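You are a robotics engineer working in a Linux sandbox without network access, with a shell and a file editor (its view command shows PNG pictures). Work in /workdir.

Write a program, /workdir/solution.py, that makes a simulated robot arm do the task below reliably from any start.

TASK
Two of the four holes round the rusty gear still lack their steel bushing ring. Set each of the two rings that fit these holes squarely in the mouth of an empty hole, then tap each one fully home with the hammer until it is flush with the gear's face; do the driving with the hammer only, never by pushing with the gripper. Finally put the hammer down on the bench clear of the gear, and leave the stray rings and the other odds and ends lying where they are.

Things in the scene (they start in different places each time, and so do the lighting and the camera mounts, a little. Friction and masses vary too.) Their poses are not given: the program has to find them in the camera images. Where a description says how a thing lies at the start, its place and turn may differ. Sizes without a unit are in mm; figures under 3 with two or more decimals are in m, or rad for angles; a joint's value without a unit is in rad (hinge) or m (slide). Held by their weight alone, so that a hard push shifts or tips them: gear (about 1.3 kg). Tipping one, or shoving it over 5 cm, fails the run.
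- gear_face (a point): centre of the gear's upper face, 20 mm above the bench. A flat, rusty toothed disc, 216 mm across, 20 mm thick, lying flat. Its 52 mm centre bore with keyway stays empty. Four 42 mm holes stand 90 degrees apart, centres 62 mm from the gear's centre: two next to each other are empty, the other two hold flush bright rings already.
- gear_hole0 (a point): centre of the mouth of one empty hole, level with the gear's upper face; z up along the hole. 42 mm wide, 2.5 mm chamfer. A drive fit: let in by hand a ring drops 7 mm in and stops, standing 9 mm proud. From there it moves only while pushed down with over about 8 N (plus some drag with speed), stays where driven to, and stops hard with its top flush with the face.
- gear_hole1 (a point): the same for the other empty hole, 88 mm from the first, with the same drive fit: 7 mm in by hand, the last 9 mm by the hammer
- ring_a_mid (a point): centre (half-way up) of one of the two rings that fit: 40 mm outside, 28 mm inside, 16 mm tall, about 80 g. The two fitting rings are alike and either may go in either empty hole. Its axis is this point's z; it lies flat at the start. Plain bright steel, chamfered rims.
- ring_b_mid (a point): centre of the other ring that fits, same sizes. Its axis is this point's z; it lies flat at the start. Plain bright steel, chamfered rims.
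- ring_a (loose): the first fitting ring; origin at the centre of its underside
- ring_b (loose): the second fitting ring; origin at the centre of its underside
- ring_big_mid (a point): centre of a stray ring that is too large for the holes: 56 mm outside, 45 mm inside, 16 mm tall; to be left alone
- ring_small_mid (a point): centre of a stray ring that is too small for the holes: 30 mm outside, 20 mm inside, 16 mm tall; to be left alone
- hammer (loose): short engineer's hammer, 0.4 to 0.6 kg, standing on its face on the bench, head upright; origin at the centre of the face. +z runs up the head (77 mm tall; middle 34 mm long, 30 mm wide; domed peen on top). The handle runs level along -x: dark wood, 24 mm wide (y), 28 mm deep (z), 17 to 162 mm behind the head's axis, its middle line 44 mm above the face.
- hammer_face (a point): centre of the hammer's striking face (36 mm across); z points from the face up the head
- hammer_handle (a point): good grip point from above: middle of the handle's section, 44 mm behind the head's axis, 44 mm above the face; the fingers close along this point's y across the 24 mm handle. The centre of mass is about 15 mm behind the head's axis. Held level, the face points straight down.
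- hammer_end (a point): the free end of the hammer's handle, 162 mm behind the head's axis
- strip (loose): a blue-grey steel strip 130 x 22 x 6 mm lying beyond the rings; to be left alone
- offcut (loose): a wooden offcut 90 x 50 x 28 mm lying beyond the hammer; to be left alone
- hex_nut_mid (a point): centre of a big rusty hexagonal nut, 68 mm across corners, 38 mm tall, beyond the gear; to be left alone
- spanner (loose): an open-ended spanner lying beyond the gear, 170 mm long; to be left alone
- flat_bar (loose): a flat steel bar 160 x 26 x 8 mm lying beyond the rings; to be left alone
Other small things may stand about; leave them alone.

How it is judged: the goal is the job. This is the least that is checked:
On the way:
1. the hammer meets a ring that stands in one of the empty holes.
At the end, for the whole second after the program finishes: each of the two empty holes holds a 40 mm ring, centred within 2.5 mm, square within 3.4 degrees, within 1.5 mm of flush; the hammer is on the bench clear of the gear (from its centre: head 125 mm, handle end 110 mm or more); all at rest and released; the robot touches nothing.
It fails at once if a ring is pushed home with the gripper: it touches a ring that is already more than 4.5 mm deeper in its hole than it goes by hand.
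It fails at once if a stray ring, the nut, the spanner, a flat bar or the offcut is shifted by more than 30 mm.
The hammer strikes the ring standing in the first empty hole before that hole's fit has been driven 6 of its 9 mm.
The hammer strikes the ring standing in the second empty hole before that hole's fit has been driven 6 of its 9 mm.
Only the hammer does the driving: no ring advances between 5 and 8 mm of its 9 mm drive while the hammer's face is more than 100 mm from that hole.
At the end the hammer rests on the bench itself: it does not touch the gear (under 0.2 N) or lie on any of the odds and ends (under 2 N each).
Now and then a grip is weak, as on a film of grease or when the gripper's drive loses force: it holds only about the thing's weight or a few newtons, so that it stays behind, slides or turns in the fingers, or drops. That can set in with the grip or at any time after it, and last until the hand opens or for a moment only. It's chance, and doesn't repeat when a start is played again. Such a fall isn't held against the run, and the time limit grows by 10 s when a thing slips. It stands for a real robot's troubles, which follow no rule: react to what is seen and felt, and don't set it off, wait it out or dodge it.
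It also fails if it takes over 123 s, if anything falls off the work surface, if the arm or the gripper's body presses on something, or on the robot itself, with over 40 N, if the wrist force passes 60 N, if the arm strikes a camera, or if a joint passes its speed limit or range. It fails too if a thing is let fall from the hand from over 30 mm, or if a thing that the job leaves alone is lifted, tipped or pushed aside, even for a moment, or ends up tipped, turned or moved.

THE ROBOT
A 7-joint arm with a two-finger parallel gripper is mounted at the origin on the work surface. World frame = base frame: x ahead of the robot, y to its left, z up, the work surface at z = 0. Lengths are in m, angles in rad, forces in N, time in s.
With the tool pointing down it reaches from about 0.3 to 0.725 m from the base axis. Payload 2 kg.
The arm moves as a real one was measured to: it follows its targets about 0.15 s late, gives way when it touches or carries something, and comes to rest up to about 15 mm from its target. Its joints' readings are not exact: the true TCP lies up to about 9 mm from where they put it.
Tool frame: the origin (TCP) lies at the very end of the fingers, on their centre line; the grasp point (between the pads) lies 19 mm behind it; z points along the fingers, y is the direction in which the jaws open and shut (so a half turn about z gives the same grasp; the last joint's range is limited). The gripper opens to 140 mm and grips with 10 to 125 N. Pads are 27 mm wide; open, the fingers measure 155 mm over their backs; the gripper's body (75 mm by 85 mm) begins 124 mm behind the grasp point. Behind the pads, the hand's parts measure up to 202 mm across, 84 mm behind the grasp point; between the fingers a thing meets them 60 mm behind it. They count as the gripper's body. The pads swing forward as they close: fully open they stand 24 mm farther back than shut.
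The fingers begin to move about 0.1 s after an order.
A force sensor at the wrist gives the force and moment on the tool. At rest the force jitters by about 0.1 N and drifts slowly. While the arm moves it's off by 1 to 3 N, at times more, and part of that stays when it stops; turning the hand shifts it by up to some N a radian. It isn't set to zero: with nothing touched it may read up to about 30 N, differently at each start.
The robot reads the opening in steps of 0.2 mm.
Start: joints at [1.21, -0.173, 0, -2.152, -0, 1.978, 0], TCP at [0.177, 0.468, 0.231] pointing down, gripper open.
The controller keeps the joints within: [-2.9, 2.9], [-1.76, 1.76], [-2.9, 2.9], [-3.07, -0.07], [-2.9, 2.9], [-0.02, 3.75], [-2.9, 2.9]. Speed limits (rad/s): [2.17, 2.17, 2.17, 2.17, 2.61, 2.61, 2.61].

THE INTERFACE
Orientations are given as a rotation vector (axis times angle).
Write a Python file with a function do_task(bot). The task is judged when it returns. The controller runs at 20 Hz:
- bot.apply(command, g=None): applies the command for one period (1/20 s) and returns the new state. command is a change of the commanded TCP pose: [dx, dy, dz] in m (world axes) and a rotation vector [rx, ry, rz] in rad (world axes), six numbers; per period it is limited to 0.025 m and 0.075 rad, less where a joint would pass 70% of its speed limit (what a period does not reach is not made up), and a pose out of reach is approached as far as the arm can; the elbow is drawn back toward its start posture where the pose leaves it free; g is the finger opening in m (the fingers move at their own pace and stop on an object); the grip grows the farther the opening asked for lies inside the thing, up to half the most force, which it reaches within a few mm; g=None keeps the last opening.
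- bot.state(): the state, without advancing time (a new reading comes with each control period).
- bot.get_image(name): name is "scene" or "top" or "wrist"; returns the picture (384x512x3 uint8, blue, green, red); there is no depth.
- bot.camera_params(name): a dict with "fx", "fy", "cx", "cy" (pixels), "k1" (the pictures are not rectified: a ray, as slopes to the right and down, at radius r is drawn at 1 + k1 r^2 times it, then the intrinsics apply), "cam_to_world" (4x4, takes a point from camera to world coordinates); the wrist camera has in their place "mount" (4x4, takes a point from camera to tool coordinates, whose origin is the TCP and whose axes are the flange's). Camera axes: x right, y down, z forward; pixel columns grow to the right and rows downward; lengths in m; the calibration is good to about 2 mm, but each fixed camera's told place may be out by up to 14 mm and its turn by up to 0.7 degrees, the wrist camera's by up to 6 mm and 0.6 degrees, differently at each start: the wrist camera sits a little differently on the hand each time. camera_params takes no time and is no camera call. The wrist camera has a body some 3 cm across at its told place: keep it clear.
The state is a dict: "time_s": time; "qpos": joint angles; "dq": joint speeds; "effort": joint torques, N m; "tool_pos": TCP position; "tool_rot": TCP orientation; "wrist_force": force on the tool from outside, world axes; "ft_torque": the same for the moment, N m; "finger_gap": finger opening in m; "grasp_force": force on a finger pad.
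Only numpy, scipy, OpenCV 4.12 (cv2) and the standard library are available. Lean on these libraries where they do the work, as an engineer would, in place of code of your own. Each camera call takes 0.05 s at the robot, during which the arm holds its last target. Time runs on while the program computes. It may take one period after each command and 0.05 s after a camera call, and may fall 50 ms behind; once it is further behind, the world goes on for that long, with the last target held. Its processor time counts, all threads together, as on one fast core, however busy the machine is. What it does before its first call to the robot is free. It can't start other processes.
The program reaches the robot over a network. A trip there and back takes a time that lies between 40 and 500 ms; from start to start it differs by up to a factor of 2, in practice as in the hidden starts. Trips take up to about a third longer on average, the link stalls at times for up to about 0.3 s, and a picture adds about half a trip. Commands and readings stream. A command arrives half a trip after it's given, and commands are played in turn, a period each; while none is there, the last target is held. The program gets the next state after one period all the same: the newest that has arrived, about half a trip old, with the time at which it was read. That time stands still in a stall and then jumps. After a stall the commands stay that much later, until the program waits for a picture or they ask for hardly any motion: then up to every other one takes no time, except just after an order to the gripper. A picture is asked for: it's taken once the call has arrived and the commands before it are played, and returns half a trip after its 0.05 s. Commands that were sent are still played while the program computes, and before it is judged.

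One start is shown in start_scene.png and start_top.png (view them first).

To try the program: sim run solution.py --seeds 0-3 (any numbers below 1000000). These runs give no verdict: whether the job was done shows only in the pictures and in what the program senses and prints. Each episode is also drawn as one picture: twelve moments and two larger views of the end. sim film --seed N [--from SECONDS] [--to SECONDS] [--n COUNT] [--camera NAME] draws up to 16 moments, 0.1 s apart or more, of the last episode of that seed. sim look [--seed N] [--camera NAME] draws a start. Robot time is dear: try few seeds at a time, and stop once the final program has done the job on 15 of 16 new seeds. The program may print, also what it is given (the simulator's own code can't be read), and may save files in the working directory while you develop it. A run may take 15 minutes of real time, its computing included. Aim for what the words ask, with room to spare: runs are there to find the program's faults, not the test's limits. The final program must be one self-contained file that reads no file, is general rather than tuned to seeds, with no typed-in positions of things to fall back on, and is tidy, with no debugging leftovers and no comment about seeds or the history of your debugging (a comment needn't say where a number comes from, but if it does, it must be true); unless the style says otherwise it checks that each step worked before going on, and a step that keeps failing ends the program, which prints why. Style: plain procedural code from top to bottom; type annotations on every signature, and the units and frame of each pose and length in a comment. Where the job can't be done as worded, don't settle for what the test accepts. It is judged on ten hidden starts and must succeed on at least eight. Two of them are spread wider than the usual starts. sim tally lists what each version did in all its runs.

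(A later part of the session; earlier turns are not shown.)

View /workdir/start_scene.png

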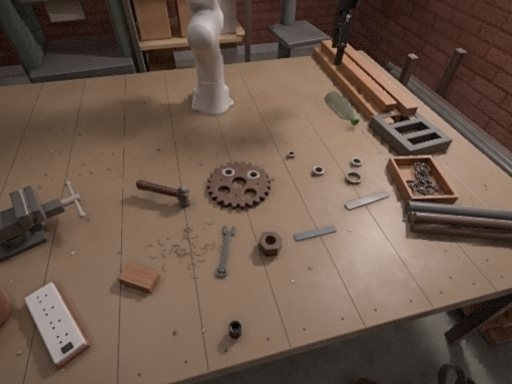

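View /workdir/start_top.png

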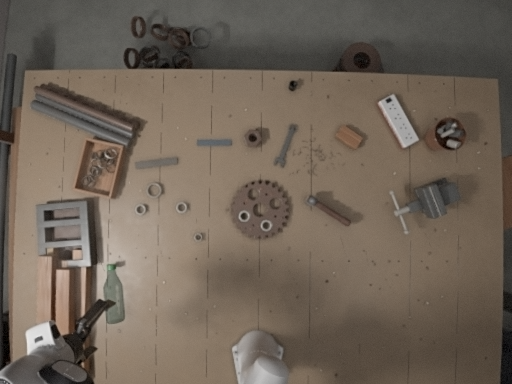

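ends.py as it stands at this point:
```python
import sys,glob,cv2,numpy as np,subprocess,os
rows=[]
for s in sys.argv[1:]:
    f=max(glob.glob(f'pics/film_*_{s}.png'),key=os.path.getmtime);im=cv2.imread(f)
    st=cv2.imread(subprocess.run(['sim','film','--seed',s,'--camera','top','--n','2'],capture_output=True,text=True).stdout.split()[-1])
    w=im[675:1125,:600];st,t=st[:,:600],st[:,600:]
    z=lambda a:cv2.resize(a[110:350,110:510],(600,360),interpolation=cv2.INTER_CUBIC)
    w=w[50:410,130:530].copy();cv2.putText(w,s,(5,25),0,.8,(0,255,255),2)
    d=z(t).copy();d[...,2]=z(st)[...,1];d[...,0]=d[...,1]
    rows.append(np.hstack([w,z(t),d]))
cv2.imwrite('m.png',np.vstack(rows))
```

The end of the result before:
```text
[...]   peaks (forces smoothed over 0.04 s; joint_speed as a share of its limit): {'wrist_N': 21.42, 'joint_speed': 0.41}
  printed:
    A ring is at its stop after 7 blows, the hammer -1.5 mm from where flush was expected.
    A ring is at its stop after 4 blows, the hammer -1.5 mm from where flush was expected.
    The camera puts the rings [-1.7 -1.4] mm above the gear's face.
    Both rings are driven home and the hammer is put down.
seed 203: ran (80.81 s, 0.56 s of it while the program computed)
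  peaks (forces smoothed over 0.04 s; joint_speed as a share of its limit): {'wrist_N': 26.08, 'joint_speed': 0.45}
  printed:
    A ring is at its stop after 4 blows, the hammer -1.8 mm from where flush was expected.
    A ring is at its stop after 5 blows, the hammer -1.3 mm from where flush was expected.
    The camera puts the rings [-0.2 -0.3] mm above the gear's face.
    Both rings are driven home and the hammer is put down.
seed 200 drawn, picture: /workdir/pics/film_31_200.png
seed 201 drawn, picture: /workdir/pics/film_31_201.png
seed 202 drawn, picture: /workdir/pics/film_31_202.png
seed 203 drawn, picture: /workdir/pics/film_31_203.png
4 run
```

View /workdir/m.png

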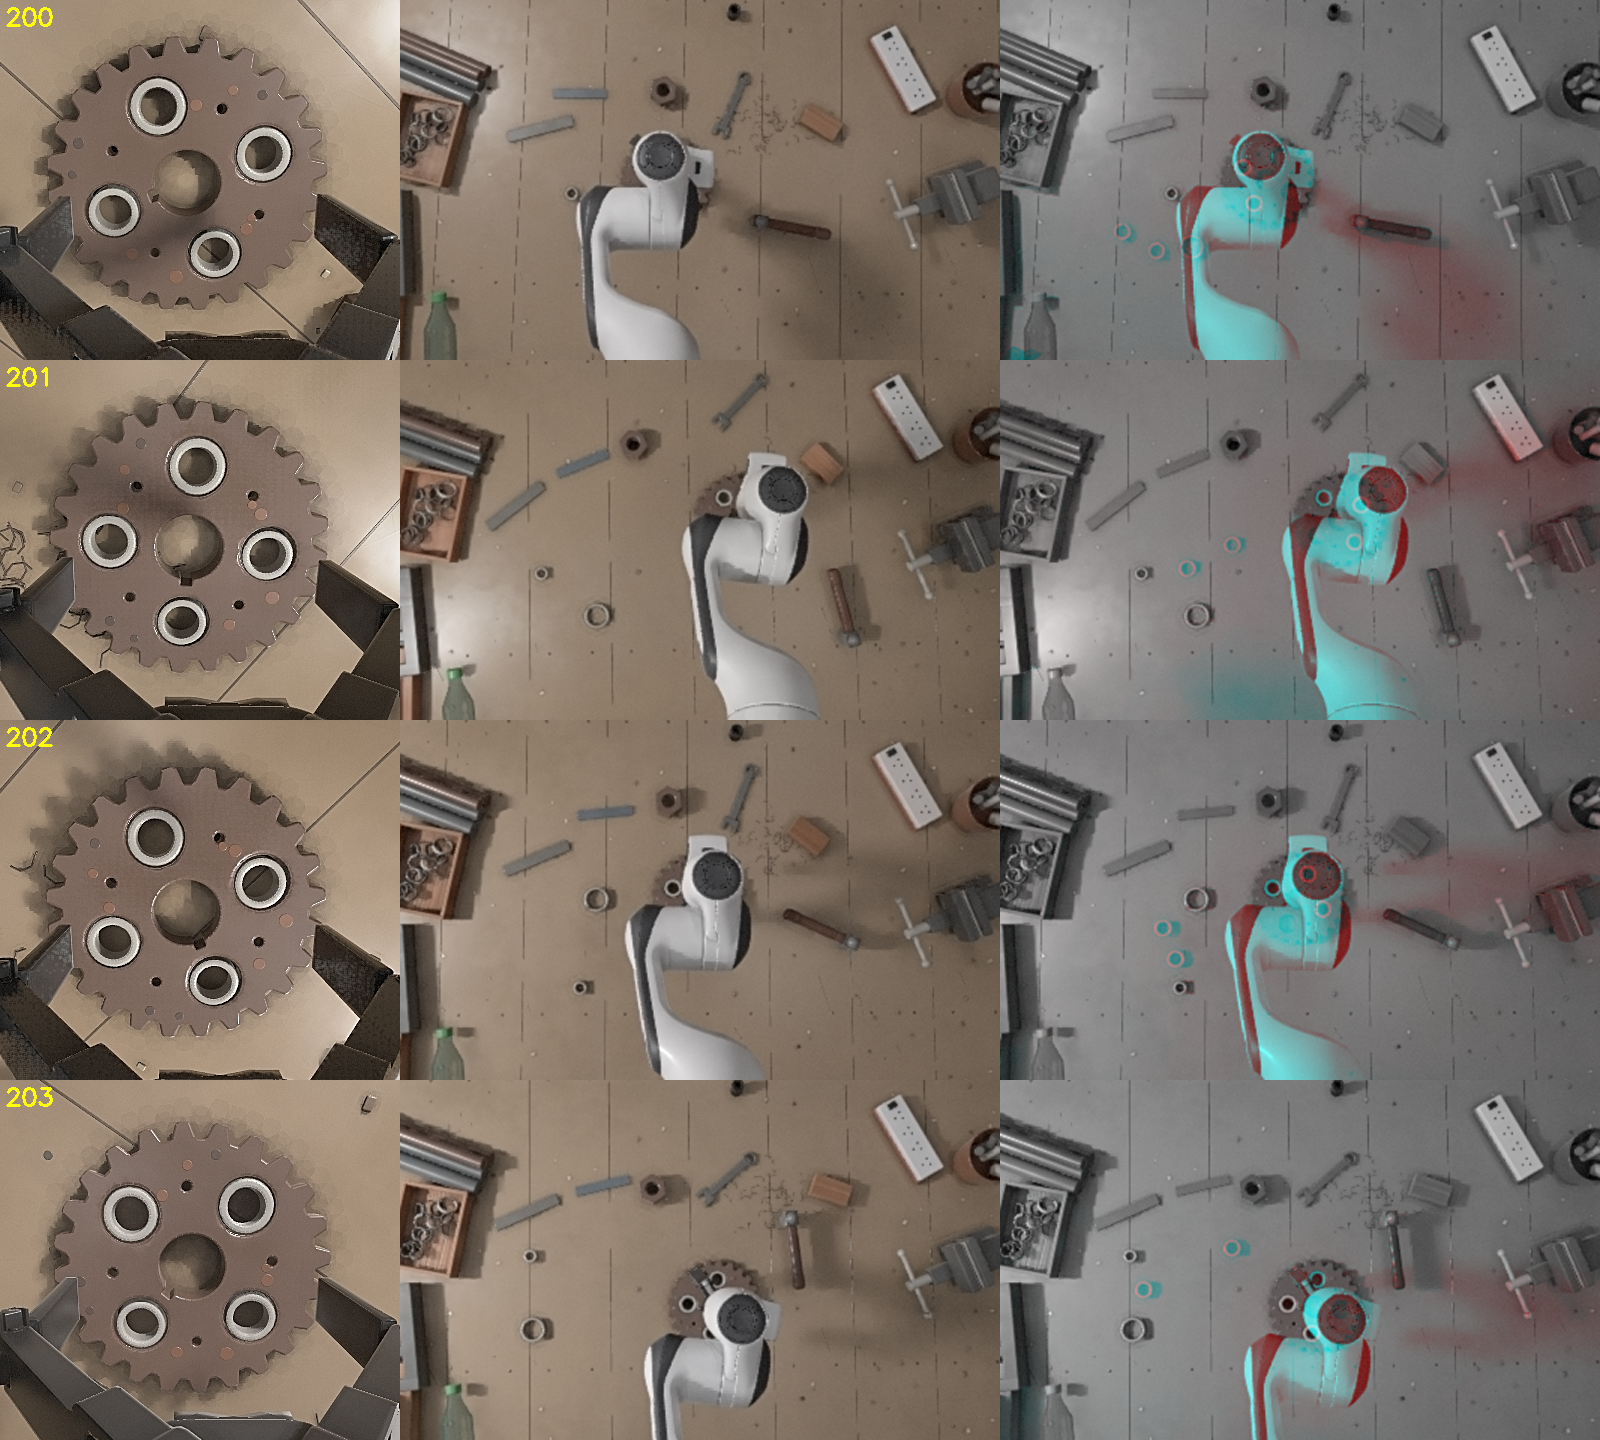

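```bash
cd /workdir; sim run solution.py --seeds 204-209 | grep -v drawn; python ends.py 204 205 206 207 208 209; python -c "
import cv2;i=cv2.imread('m.png');cv2.imwrite('m.png',cv2.resize(i,None,fx=.8,fy=.8,interpolation=cv2.INTER_AREA))"
```

View /workdir/m.png

```text
seed 204: ran (85.42 s, 0.61 s of it while the program computed)
  peaks (forces smoothed over 0.04 s; joint_speed as a share of its limit): {'wrist_N': 25.01, 'joint_speed': 0.41}
  printed:
    A ring is at its stop after 5 blows, the hammer -1.7 mm from where flush was expected.
    A ring is at its stop after 5 blows, the hammer -1.5 mm from where flush was expected.
    The camera puts the rings [0.2 0.6] mm above the gear's face.
    Both rings are driven home and the hammer is put down.
seed 205: ran (86.31 s, 0.56 s of it while the program computed)
  peaks (forces smoothed over 0.04 s; joint_speed as a share of its limit): {'wrist_N': 18.15, 'joint_speed': 0.53}
  printed:
    Setting a ring: the grip fell to 0 N; looking for it again.
    A ring is at its stop after 4 blows, the hammer -0.4 mm from where flush was expected.
    A ring is at its stop after 6 blows, the hammer -0.6 mm from where flush was expected.
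    The camera puts the rings [0.3 0.3] mm above the gear's face.
    Both rings are driven home and the hammer is put down.
seed 206: ran (83.88 s, 0.55 s of it while the program computed)
  peaks (forces smoothed over 0.04 s; joint_speed as a share of its limit): {'wrist_N': 22.1, 'joint_speed': 0.46}
  printed:
    Setting a ring: the grip fell to 0 N; looking for it again.
    A ring is at its stop after 5 blows, the hammer -1.2 mm from where flush was expected.
    A ring is at its stop after 5 blows, the hammer -1.2 mm from where flush was expected.
    The camera puts the rings [ 0.2 -0.1] mm above the gear's face.
    Both rings are driven home and the hammer is put down.
seed 207: ran (80.29 s, 0.58 s of it while the program computed)
  peaks (forces smoothed over 0.04 s; joint_speed as a share of its limit): {'wrist_N': 22.31, 'joint_speed': 0.41}
  printed:
    A ring is at its stop after 4 blows, the hammer -0.4 mm from where flush was expected.
    A ring is at its stop after 4 blows, the hammer -1.0 mm from where flush was expected.
    The camera puts the rings [-1.3 -2.1] mm above the gear's face.
    Both rings are driven home and the hammer is put down.
seed 208: ran (86.42 s, 0.57 s of it while the program computed)
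  peaks (forces smoothed over 0.04 s; joint_speed as a share of its limit): {'wrist_N': 22.88, 'joint_speed': 0.49}
  printed:
    A ring is at its stop after 5 blows, the hammer +1.2 mm from where flush was expected.
    A ring is at its stop after 5 blows, the hammer +0.8 mm from where flush was expected.
    The camera puts the rings [-1.5 -1.9] mm above the gear's face.
    Both rings are driven home and the hammer is put down.
seed 209: ran (84.97 s, 0.55 s of it while the program computed)
  peaks (forces smoothed over 0.04 s; joint_speed as a share of its limit): {'wrist_N': 23.38, 'joint_speed': 0.47}
  printed:
    A ring is at its stop after 5 blows, the hammer -2.4 mm from where flush was expected.
    A ring is at its stop after 5 blows, the hammer -1.8 mm from where flush was expected.
    The camera puts the rings [-0.2  0.4] mm above the gear's face.
    Both rings are driven home and the hammer is put down.
6 run
```

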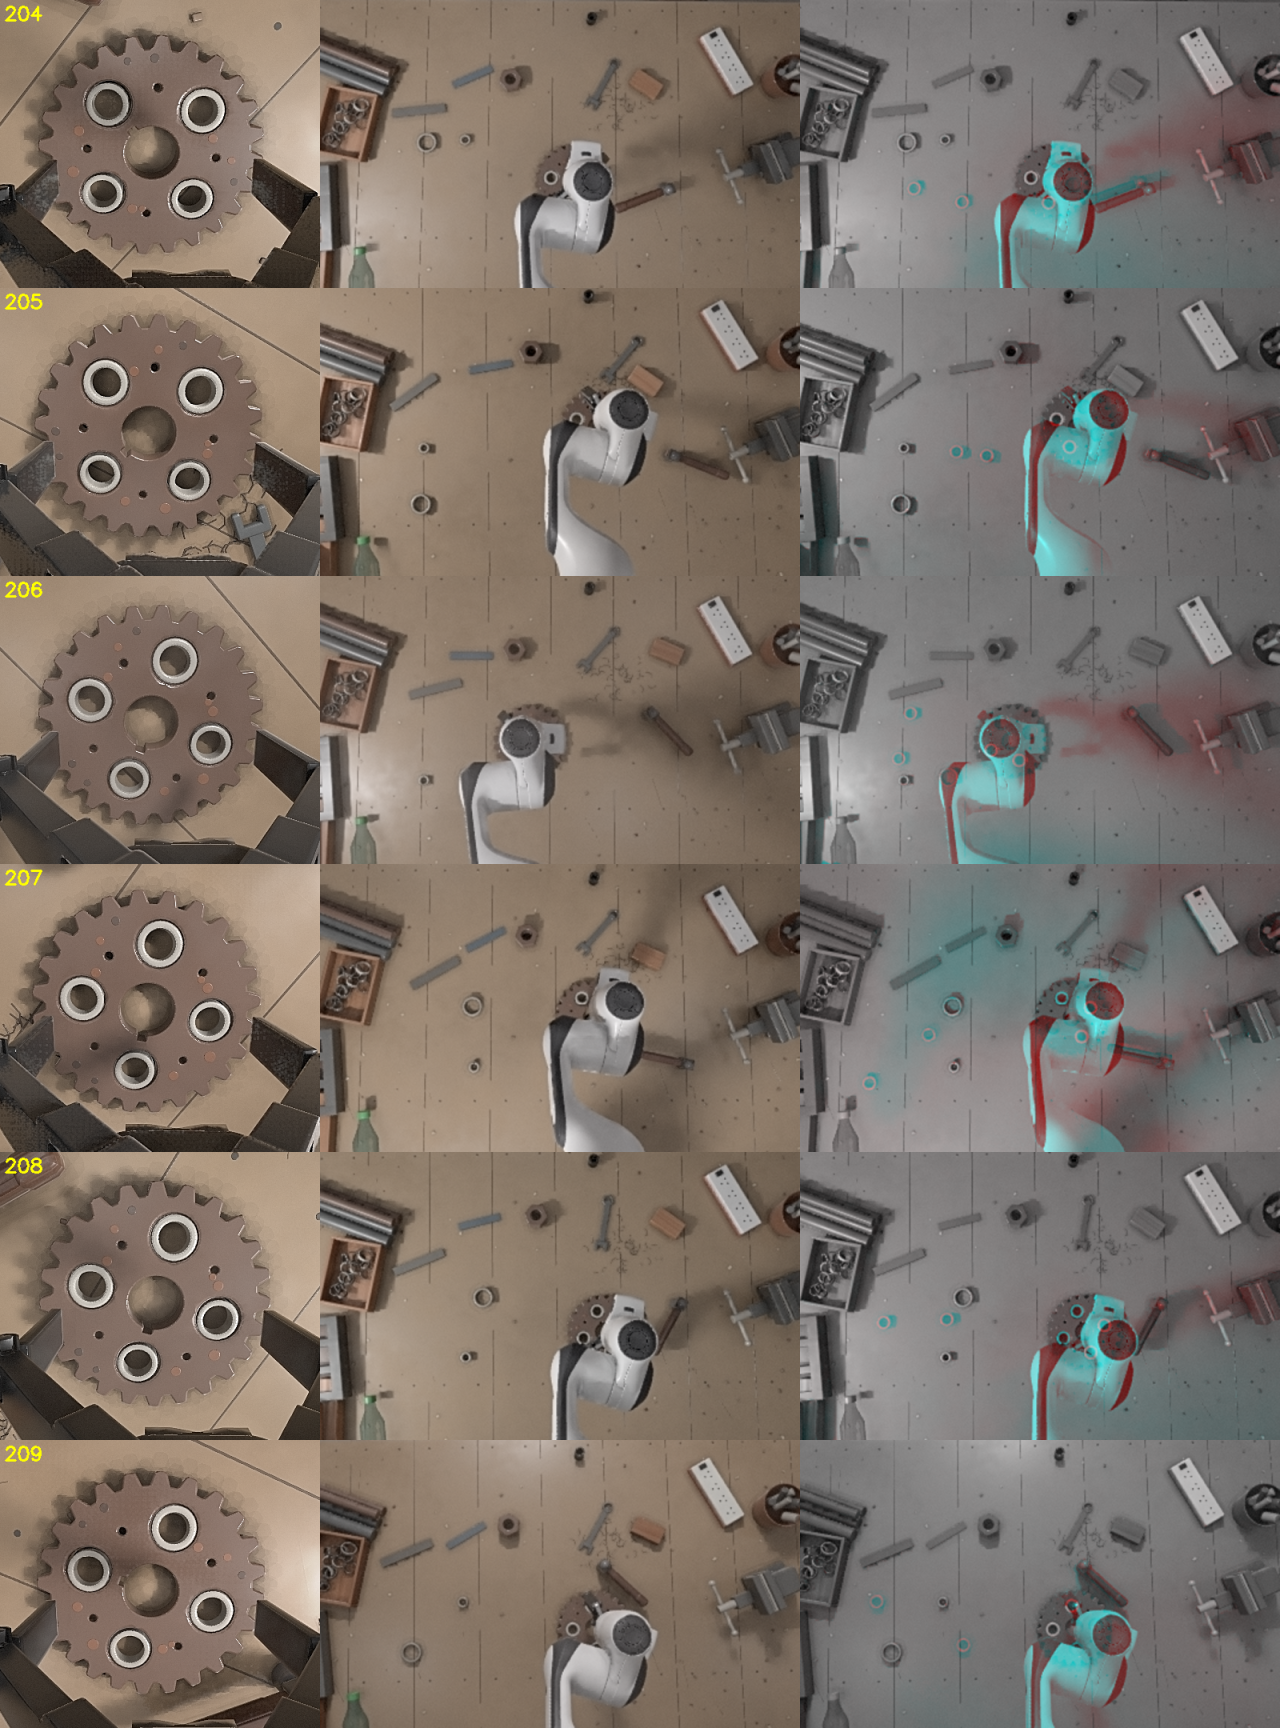

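```bash
cd /workdir; sim run solution.py --seeds 210-215 | grep -v drawn; python ends.py 210 211 212 213 214 215; python -c "
import cv2;i=cv2.imread('m.png');cv2.imwrite('m.png',cv2.resize(i,None,fx=.8,fy=.8,interpolation=cv2.INTER_AREA))"
```

View /workdir/m.png

```text
seed 210: ran (83.96 s, 0.59 s of it while the program computed)
  peaks (forces smoothed over 0.04 s; joint_speed as a share of its limit): {'wrist_N': 27.13, 'joint_speed': 0.41}
  printed:
    A ring is at its stop after 5 blows, the hammer -0.5 mm from where flush was expected.
    A ring is at its stop after 4 blows, the hammer -1.0 mm from where flush was expected.
    The camera puts the rings [-1.4 -2.5] mm above the gear's face.
    Both rings are driven home and the hammer is put down.
seed 211: ran (87.93 s, 0.66 s of it while the program computed)
  peaks (forces smoothed over 0.04 s; joint_speed as a share of its limit): {'wrist_N': 23.61, 'joint_speed': 0.5}
  printed:
    A ring may hang on the rim of its hole; centring it.
    A ring is at its stop after 5 blows, the hammer -0.3 mm from where flush was expected.
    A ring is at its stop after 5 blows, the hammer -0.9 mm from where flush was expected.
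    The camera puts the rings [-1.9 -1.7] mm above the gear's face.
    Both rings are driven home and the hammer is put down.
seed 212: ran (84.17 s, 0.56 s of it while the program computed)
  peaks (forces smoothed over 0.04 s; joint_speed as a share of its limit): {'wrist_N': 20.08, 'joint_speed': 0.55}
  printed:
    A ring is at its stop after 5 blows, the hammer -1.2 mm from where flush was expected.
    A ring is at its stop after 5 blows, the hammer -2.1 mm from where flush was expected.
    The camera puts the rings [-1.8 -2.5] mm above the gear's face.
    Both rings are driven home and the hammer is put down.
seed 213: ran (82.93 s, 0.55 s of it while the program computed)
  peaks (forces smoothed over 0.04 s; joint_speed as a share of its limit): {'wrist_N': 21.48, 'joint_speed': 0.46}
  printed:
    A ring is at its stop after 5 blows, the hammer -0.1 mm from where flush was expected.
    A ring is at its stop after 5 blows, the hammer -0.6 mm from where flush was expected.
    The camera puts the rings [ 0.5 -0.7] mm above the gear's face.
    Both rings are driven home and the hammer is put down.
seed 214: ran (89.28 s, 0.57 s of it while the program computed)
  peaks (forces smoothed over 0.04 s; joint_speed as a share of its limit): {'wrist_N': 20.83, 'joint_speed': 0.48}
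  printed:
    A ring is at its stop after 5 blows, the hammer -0.9 mm from where flush was expected.
    A ring is at its stop after 5 blows, the hammer -1.0 mm from where flush was expected.
    The camera puts the rings [-1.6 -1.3] mm above the gear's face.
    Both rings are driven home and the hammer is put down.
seed 215: ran (81.23 s, 0.55 s of it while the program computed)
  peaks (forces smoothed over 0.04 s; joint_speed as a share of its limit): {'wrist_N': 13.89, 'joint_speed': 0.46}
  printed:
    A ring is at its stop after 6 blows, the hammer -1.5 mm from where flush was expected.
    A ring is at its stop after 5 blows, the hammer -2.6 mm from where flush was expected.
    The camera puts the rings [-3.3 -1.8] mm above the gear's face.
    Both rings are driven home and the hammer is put down.
6 run
```

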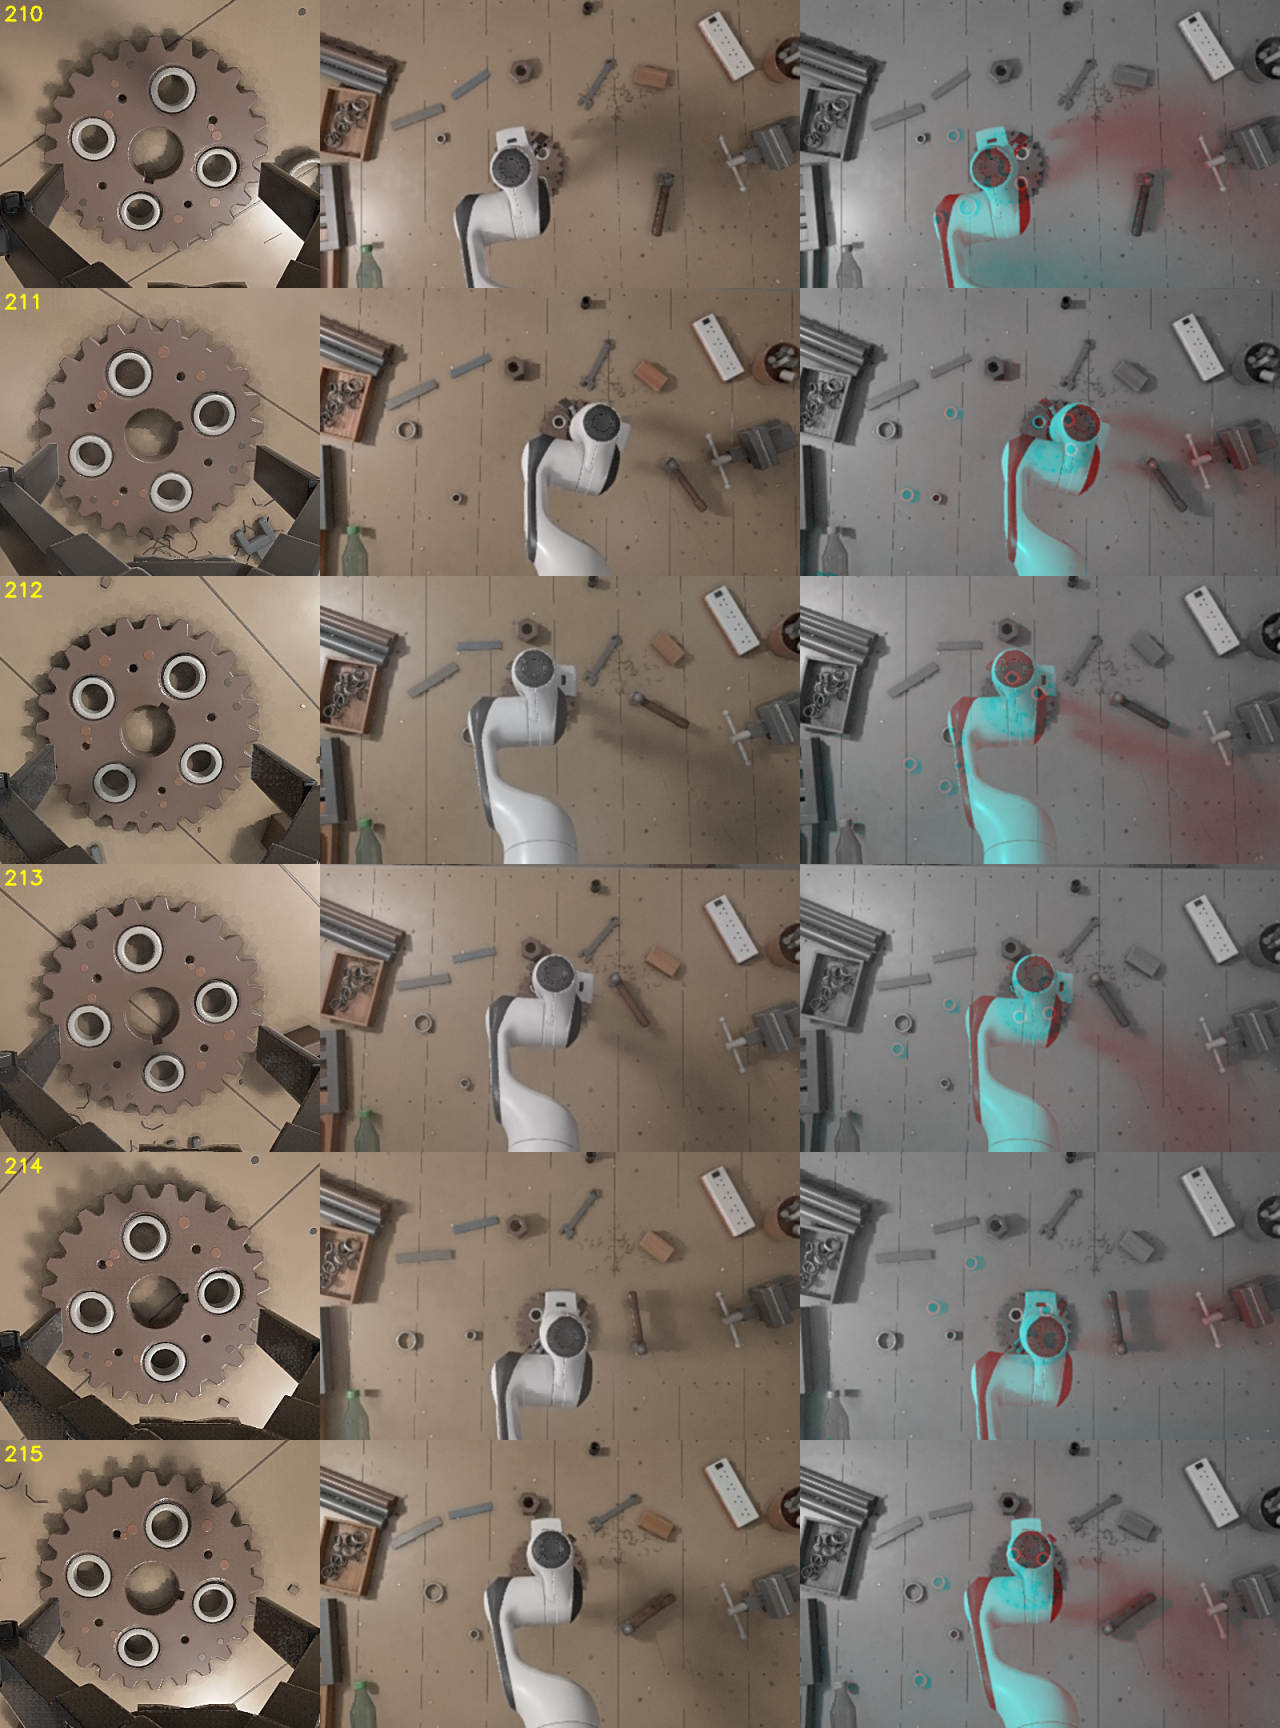

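```bash
cd /workdir; python - <<'E'
import subprocess,cv2,numpy as np
o=[]
for s in (200,206,210,212):
    im=cv2.imread(subprocess.run(f'sim film --seed {s} --camera top --n 2 --from 0 --to 71'.split(),capture_output=True,text=True).stdout.split()[-1])
    a,b=im[130:340,110:390],im[130:340,710:990];d=b.copy();d[...,2]=a[...,1];d[...,0]=d[...,1];o.append(cv2.resize(d,None,fx=2.4,fy=2.4,interpolation=cv2.INTER_CUBIC))
cv2.imwrite('m.png',np.vstack([np.hstack(o[:2]),np.hstack(o[2:])]))
E
sim tally; grep -n -i 'dbg\|seed\|open(\|pickle' solution.py; sed -n 1,62p solution.py
```

View /workdir/m.png

```text
version 1, ex1.py: 1 runs, on seeds 1; peak wrist force 2 N, highest fall 0 mm, largest shift of a thing to be left alone 0 mm
version 2, ex2.py: 3 runs, on seeds 2-4; peak wrist force 16 N, highest fall 0 mm, largest shift of a thing to be left alone 0 mm
version 3, dev.py: 1 runs, on seeds 2; peak wrist force 53 N, highest fall 0 mm, largest shift of a thing to be left alone 0 mm
version 4, dev.py: 2 runs, on seeds 0,3; peak wrist force 14 N, highest fall 0 mm, largest shift of a thing to be left alone 0 mm
version 5, inj.py: 2 runs, on seeds 4-5; peak wrist force 13 N, highest fall 3 mm, largest shift of a thing to be left alone 0 mm
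version 6, dev.py: 3 runs, on seeds 2-3,40; peak wrist force 22 N, highest fall 0 mm, largest shift of a thing to be left alone 0 mm
version 7, injA.py: 1 runs, on seeds 4; peak wrist force 14 N, highest fall 23 mm, largest shift of a thing to be left alone 0 mm
version 8, injB.py: 1 runs, on seeds 6; peak wrist force 11 N, highest fall 21 mm, largest shift of a thing to be left alone 0 mm
version 9, injC.py: 1 runs, on seeds 40; peak wrist force 30 N, highest fall 0 mm, largest shift of a thing to be left alone 0 mm
version 10, injB.py: 2 runs, on seeds 6-7; peak wrist force 19 N, highest fall 26 mm, largest shift of a thing to be left alone 0 mm
version 11, solution.py: 10 runs, on seeds 100-109; peak wrist force 27 N, highest fall 1 mm, largest shift of a thing to be left alone 0 mm
version 12, solution.py as it stands: 16 runs, on seeds 200-215; peak wrist force 27 N, highest fall 0 mm, largest shift of a thing to be left alone 0 mm
"""Set two bushing rings in the gear's empty holes and tap them home with the hammer.

Units are m, rad, N and s. "World" is the base frame as the joint readings put it; everything
that needs accuracy is measured with the wrist camera close to where it is used, so the
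readings' own error drops out. A hand pose is [x, y, z, yaw, pitch, roll]: the TCP in the world,
and the turn away from "fingers straight down, tool x along world x".
"""
from dataclasses import dataclass, field
from typing import Any, Callable, Optional

import cv2
import numpy as np
from numpy.typing import ArrayLike
from scipy import ndimage
from scipy.optimize import minimize
from scipy.spatial.transform import Rotation

Array = np.ndarray

# Things (m).
GEAR_RADIUS, GEAR_HEIGHT, HOLE_CIRCLE = 0.108, 0.020, 0.062
RING_HEIGHT, RING_PROUD = 0.016, 0.009
RING_SIZES = ((0.020, 0.014), (0.028, 0.0225), (0.015, 0.010))  # outer, inner radius; first fits
HANDLE_HEIGHT, HANDLE_LENGTH = 0.044, 0.162  # above the face; behind the head's axis
GRIP_FROM_HEAD = 0.041  # where the handle is held, behind the head's axis
CHEEK_HEIGHT = 0.016  # of the handle's middle line when the hammer lies on its side

# Hand (m).
OPEN, RING_OPENING, RING_GRIP, HAMMER_OPENING, HAMMER_GRIP = 0.140, 0.058, 0.034, 0.060, 0.010
TCP_FROM_FLANGE, GRASP_FROM_TCP = 0.2439, 0.019
RING_CARRY, HAND_CLEAR = 0.058, 0.075  # TCP heights that clear the nut, and the hammer
REACH = 0.715  # from the base axis
YAW_RANGE = 2.5  # rad either side of the TCP's azimuth that the last joint allows

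# Arm: modified Denavit-Hartenberg rows (a m, d m, alpha rad), the last one up to the flange.
LINKS = ((0, 0.333, 0), (0, 0, -np.pi / 2), (0, 0.316, np.pi / 2), (0.0825, 0, np.pi / 2),
         (-0.0825, 0.384, -np.pi / 2), (0, 0, np.pi / 2), (0.088, 0.107, np.pi / 2))
JOINT_STEP = 0.6 * 0.05 * np.array([2.17] * 4 + [2.61] * 3)  # rad per period
# How the arm yields, fitted to recorded moves: a spring at the flange (N/m, N m/rad), a spring
# in each joint (N m/rad), and each joint's dry friction and steady load (N m).
FLANGE_SPRING = np.diag([800.0] * 3 + [15.0] * 3)
JOINT_SPRING = np.diag([41.0, 31.0, 51.0, 26.0, 36.0, 26.0, 10.0])
JOINT_FRICTION = np.array([0.95, 1.72, 0.73, 0.78, 0.94, 0.88, 0.37])
JOINT_LOAD = np.array([-0.38, -1.32, -0.28, 0.49, 0.05, 0.19, -0.05])
PERIOD, TIME_LIMIT = 0.05, 123.0  # s
# Masks on a pose error (x, y, z, then the turn).
ALL_AXES, NO_AXES = np.ones(6), np.zeros(6)
LEVEL_AXES, HEIGHT_AXIS = np.array([1.0, 1, 0, 1, 1, 1]), np.array([0, 0, 1.0, 0, 0, 0])

# Picture channels, and the weights that turn them into a contrast of about 1.
RUST, STEEL, LIGHT = 0, 1, 2
IS_RUSTY, IS_STEEL, IS_BRIGHT = np.array([12.0, 0, 0]), np.array([0, 6.0, 0]), np.array([0, 0, 1.5])


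class Fault(Exception):
    """A step did not work; the message says why."""


class Slip(Fault):
    """The thing in the hand has been lost or is no longer held as it was gripped."""
```

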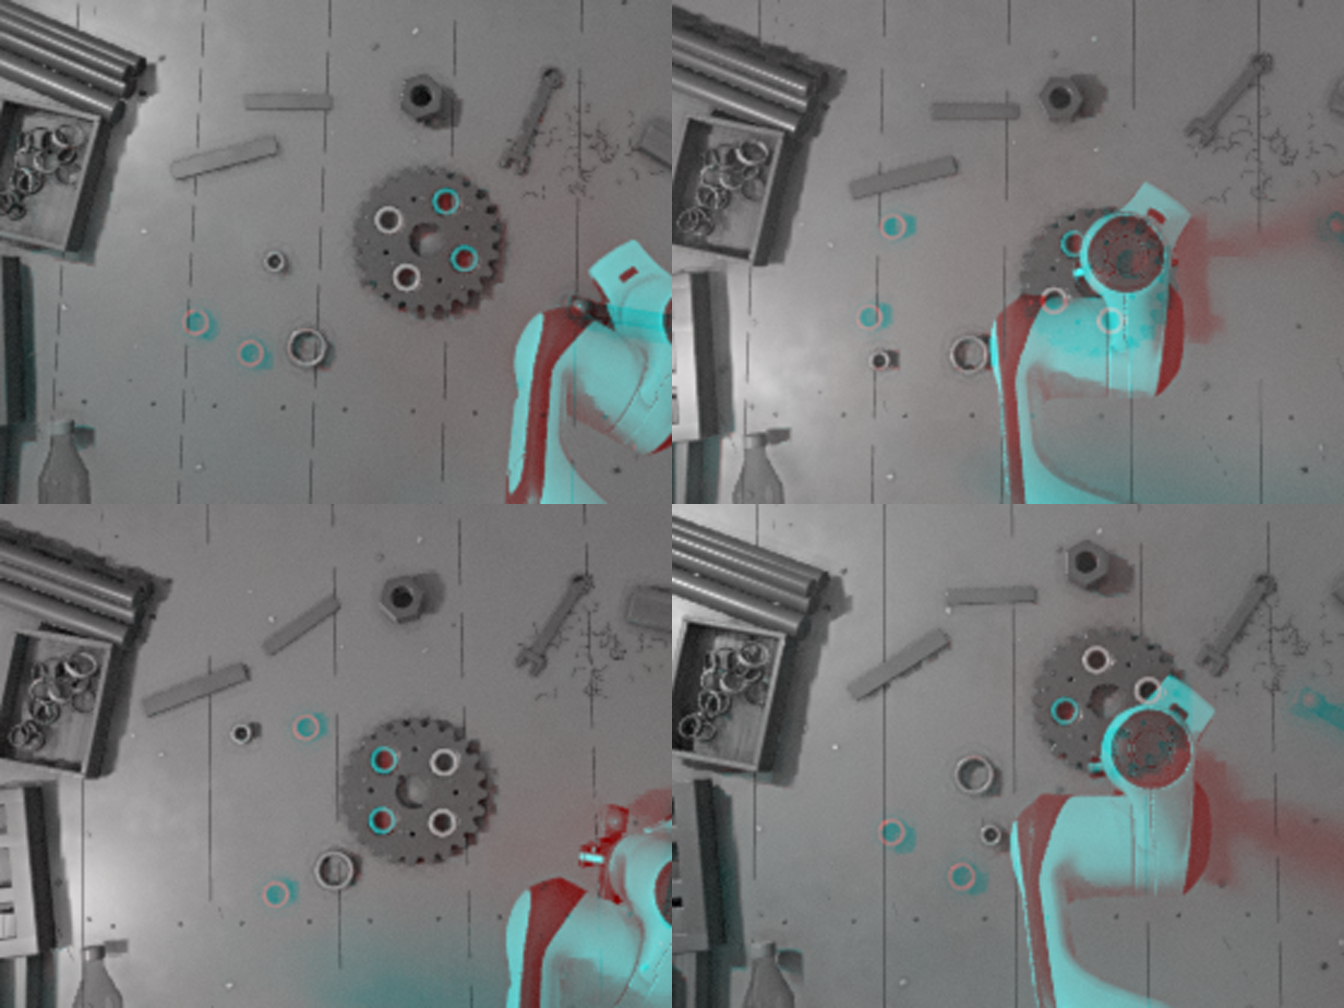

